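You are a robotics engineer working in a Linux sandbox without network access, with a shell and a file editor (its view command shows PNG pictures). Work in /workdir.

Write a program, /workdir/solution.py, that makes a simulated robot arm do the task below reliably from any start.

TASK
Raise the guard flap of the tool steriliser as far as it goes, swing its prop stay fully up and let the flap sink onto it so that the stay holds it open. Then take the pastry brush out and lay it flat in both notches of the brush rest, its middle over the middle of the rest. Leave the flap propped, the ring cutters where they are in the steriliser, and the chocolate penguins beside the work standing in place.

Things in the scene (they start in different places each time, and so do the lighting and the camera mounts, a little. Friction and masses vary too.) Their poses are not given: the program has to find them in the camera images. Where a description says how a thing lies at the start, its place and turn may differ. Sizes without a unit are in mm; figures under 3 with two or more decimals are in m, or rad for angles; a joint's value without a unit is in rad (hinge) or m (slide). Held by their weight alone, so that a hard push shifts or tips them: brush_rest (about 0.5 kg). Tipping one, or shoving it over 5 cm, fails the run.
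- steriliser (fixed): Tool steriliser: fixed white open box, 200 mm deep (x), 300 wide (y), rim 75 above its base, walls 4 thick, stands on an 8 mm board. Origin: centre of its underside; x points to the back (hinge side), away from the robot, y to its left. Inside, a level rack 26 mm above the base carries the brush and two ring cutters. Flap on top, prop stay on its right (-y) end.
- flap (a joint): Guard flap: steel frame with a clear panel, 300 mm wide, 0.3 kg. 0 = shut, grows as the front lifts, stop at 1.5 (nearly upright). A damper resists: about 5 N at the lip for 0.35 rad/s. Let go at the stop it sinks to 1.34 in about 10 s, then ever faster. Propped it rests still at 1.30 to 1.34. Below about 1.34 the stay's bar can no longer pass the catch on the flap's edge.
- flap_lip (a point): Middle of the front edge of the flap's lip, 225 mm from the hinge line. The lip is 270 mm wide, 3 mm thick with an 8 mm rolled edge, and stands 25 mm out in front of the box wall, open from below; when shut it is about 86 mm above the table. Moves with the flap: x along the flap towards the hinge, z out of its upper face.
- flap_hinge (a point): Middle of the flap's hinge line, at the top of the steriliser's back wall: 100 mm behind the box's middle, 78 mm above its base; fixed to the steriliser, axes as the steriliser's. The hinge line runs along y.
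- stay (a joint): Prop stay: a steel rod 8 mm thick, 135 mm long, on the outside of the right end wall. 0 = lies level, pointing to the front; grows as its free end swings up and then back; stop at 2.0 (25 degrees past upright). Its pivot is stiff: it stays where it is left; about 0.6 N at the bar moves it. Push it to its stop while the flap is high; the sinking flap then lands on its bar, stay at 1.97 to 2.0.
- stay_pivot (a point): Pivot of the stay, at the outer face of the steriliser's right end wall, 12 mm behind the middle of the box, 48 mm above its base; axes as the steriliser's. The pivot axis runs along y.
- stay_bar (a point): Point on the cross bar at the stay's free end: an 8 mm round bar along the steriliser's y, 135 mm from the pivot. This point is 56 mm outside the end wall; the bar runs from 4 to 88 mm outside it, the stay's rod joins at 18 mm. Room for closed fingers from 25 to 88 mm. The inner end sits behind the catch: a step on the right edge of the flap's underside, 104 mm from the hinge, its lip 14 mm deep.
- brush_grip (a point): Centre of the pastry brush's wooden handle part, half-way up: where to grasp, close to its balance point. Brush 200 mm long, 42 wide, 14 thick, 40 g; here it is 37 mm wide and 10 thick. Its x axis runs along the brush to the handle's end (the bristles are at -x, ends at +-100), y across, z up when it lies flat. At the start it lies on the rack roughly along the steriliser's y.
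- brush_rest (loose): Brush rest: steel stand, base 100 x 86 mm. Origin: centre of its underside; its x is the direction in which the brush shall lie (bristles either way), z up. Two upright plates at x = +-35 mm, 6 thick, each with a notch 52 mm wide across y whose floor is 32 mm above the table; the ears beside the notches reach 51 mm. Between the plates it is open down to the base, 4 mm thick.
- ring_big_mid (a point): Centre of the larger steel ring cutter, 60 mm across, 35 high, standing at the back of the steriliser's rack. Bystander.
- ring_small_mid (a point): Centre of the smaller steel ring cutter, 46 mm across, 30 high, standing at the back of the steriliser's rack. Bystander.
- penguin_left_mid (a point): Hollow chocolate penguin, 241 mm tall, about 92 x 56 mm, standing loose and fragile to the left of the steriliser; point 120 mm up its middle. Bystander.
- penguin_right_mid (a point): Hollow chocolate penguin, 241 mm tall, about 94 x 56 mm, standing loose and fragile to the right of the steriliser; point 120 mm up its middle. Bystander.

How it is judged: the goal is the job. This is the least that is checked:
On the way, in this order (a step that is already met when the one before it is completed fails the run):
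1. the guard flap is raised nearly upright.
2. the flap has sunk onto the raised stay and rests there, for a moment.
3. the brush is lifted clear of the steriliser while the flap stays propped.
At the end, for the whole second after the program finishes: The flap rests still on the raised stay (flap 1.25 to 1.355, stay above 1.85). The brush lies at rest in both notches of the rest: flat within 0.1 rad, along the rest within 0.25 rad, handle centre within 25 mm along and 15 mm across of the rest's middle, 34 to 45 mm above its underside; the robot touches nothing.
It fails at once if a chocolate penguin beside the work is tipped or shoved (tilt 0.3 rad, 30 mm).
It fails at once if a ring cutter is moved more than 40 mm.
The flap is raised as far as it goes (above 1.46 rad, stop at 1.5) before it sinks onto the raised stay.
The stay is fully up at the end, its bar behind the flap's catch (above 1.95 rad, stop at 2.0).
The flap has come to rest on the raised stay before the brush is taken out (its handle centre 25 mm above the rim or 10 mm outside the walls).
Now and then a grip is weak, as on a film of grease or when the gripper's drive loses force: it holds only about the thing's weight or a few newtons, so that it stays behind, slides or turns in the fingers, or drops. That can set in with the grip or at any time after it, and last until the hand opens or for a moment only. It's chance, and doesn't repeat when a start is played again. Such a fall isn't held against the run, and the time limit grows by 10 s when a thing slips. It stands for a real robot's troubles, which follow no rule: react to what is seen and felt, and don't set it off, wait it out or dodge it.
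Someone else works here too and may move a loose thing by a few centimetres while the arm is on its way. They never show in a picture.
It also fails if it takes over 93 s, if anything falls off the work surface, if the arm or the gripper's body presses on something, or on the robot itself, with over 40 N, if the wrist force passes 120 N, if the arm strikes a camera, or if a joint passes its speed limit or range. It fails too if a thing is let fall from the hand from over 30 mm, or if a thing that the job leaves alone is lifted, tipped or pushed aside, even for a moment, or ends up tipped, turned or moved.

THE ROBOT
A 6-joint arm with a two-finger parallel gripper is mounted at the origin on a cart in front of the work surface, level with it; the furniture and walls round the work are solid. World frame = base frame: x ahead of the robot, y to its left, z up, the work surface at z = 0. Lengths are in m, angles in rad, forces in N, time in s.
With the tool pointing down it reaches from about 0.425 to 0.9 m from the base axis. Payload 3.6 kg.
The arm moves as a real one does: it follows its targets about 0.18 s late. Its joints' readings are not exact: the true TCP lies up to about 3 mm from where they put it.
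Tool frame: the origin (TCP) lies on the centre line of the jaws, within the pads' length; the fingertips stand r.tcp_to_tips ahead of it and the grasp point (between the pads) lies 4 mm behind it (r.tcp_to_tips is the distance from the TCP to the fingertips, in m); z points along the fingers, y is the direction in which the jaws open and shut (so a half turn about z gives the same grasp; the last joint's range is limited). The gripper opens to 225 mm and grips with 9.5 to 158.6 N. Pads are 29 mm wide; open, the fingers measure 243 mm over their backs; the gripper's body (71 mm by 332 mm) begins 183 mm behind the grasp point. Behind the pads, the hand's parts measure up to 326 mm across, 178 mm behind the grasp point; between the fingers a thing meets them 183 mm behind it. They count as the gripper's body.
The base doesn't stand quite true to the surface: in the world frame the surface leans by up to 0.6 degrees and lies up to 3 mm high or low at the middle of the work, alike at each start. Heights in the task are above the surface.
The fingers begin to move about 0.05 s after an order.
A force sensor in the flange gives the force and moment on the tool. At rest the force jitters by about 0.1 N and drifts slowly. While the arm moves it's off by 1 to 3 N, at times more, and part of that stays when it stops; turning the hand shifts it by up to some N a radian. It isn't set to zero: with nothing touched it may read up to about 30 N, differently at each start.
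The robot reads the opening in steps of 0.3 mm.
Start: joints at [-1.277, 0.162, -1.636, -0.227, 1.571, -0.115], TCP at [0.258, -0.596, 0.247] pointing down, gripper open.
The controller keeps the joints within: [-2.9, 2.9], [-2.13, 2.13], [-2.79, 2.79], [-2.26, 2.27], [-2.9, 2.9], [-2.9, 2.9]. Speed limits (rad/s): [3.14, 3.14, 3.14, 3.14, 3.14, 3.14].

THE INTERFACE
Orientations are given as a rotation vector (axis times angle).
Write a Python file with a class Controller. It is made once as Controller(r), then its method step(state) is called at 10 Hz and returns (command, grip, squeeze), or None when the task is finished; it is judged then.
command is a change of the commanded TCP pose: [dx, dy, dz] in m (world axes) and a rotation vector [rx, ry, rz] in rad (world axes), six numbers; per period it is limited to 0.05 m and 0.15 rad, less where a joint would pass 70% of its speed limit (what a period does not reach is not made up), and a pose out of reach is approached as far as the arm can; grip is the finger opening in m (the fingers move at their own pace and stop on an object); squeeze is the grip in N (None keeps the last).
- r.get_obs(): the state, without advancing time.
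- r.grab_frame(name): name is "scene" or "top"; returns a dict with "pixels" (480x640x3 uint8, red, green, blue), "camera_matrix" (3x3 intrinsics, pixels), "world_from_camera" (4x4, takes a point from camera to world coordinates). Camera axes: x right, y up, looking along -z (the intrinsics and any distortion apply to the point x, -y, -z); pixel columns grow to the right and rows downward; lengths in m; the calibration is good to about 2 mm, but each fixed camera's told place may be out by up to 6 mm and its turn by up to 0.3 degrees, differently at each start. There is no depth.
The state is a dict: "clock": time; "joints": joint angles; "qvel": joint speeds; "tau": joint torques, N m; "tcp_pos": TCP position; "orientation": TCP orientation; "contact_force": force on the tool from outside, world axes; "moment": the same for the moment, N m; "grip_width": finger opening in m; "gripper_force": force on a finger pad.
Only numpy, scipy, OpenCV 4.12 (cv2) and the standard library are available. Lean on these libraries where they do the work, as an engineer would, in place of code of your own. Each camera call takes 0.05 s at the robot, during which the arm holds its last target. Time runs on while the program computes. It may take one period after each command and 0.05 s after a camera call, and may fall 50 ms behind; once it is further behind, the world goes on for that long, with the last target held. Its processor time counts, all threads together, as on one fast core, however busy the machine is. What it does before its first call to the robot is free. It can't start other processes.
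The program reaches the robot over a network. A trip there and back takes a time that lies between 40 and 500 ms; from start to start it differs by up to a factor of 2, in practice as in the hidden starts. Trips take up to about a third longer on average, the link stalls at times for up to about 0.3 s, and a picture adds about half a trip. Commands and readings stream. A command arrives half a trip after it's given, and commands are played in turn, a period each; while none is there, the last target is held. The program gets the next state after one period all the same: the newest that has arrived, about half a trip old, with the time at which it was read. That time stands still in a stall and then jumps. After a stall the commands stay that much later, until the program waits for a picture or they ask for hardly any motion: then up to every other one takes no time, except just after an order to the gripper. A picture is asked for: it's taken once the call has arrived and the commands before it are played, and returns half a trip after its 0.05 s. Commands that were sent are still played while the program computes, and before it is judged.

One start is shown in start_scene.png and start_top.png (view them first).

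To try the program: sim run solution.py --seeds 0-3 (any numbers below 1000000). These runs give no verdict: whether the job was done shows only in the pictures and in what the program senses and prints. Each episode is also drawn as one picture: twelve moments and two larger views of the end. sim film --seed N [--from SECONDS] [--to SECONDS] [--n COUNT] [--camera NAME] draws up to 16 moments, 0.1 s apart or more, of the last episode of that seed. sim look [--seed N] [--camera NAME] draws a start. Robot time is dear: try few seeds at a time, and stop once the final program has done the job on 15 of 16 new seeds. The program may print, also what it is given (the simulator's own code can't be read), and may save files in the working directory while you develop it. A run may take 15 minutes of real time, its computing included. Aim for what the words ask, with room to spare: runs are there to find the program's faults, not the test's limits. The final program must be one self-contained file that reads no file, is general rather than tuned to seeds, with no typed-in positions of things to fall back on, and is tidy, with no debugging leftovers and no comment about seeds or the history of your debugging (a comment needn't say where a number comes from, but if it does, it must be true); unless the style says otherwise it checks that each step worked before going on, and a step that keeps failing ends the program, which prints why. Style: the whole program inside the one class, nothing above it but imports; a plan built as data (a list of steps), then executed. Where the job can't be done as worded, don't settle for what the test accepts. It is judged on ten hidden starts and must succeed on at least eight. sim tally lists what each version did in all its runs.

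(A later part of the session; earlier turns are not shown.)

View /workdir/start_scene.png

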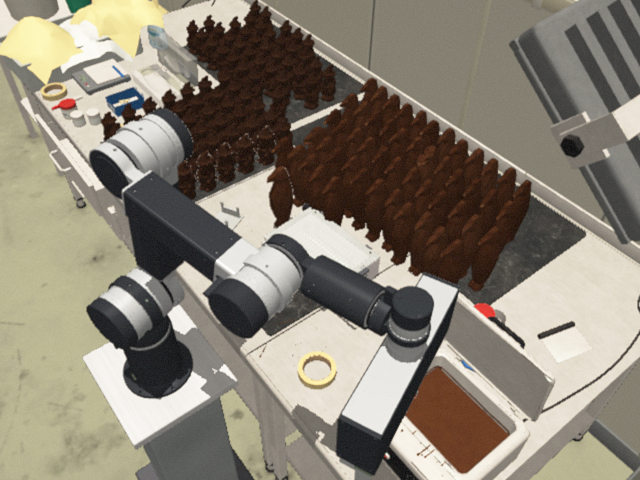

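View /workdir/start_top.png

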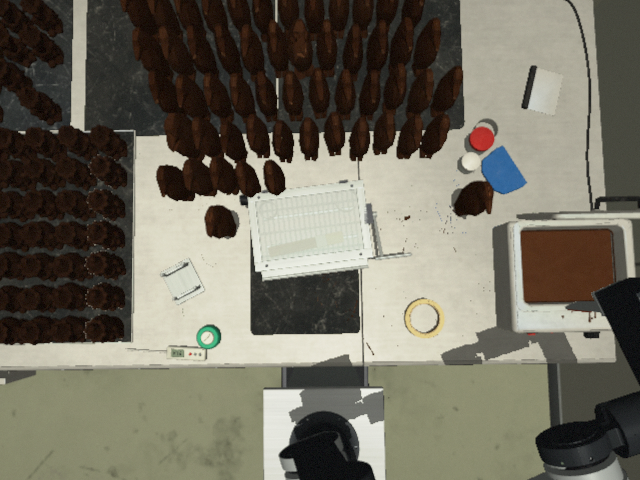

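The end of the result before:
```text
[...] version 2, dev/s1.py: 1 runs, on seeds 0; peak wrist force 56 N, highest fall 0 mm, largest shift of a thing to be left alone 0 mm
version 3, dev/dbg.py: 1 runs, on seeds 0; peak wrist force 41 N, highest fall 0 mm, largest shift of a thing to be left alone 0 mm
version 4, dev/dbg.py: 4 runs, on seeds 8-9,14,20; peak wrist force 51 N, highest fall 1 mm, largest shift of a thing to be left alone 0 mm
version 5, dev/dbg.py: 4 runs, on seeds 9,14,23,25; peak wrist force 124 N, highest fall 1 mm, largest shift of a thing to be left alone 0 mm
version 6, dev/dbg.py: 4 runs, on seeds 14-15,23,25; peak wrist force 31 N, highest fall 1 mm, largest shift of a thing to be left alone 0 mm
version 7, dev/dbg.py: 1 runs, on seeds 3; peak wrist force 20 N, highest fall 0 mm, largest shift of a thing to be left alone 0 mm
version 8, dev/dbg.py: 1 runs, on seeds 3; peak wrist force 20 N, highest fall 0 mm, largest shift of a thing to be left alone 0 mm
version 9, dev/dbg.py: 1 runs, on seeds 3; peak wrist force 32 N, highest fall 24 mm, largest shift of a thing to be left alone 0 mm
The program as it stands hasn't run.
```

View /workdir/pics/film_18_3.png

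```bash
cd /workdir && awk 'length>120{print FILENAME": "FNR": "length}' solution.py; python3 -m pyflakes solution.py 2>&1 | head; python3 - <<'E'
import re
s=open('solution.py').read()
for n in sorted(set(re.findall(r'\b[A-Z][A-Z_]{2,}\b',s))|set(re.findall(r'def (\w+)',s))):
    if len(re.findall(r'\b'+n+r'\b',s))<2: print(n)
E
```

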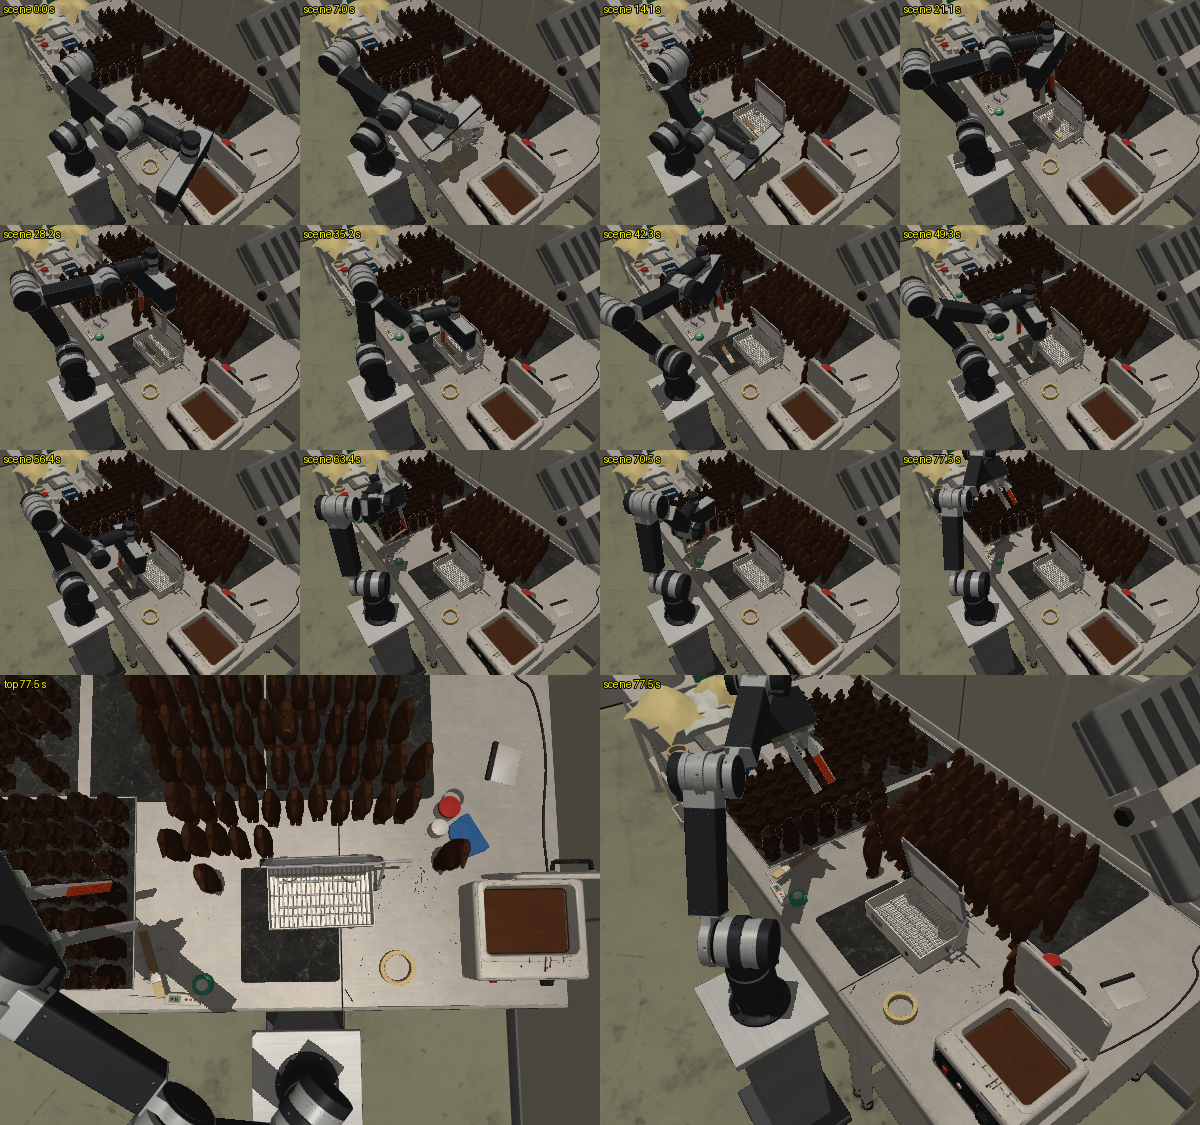

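```text
solution.py: 500: 121
solution.py: 953: 121
CMP_EQ
INTER_NEAREST
MORPH_ELLIPSE
ZYX
__init__
```

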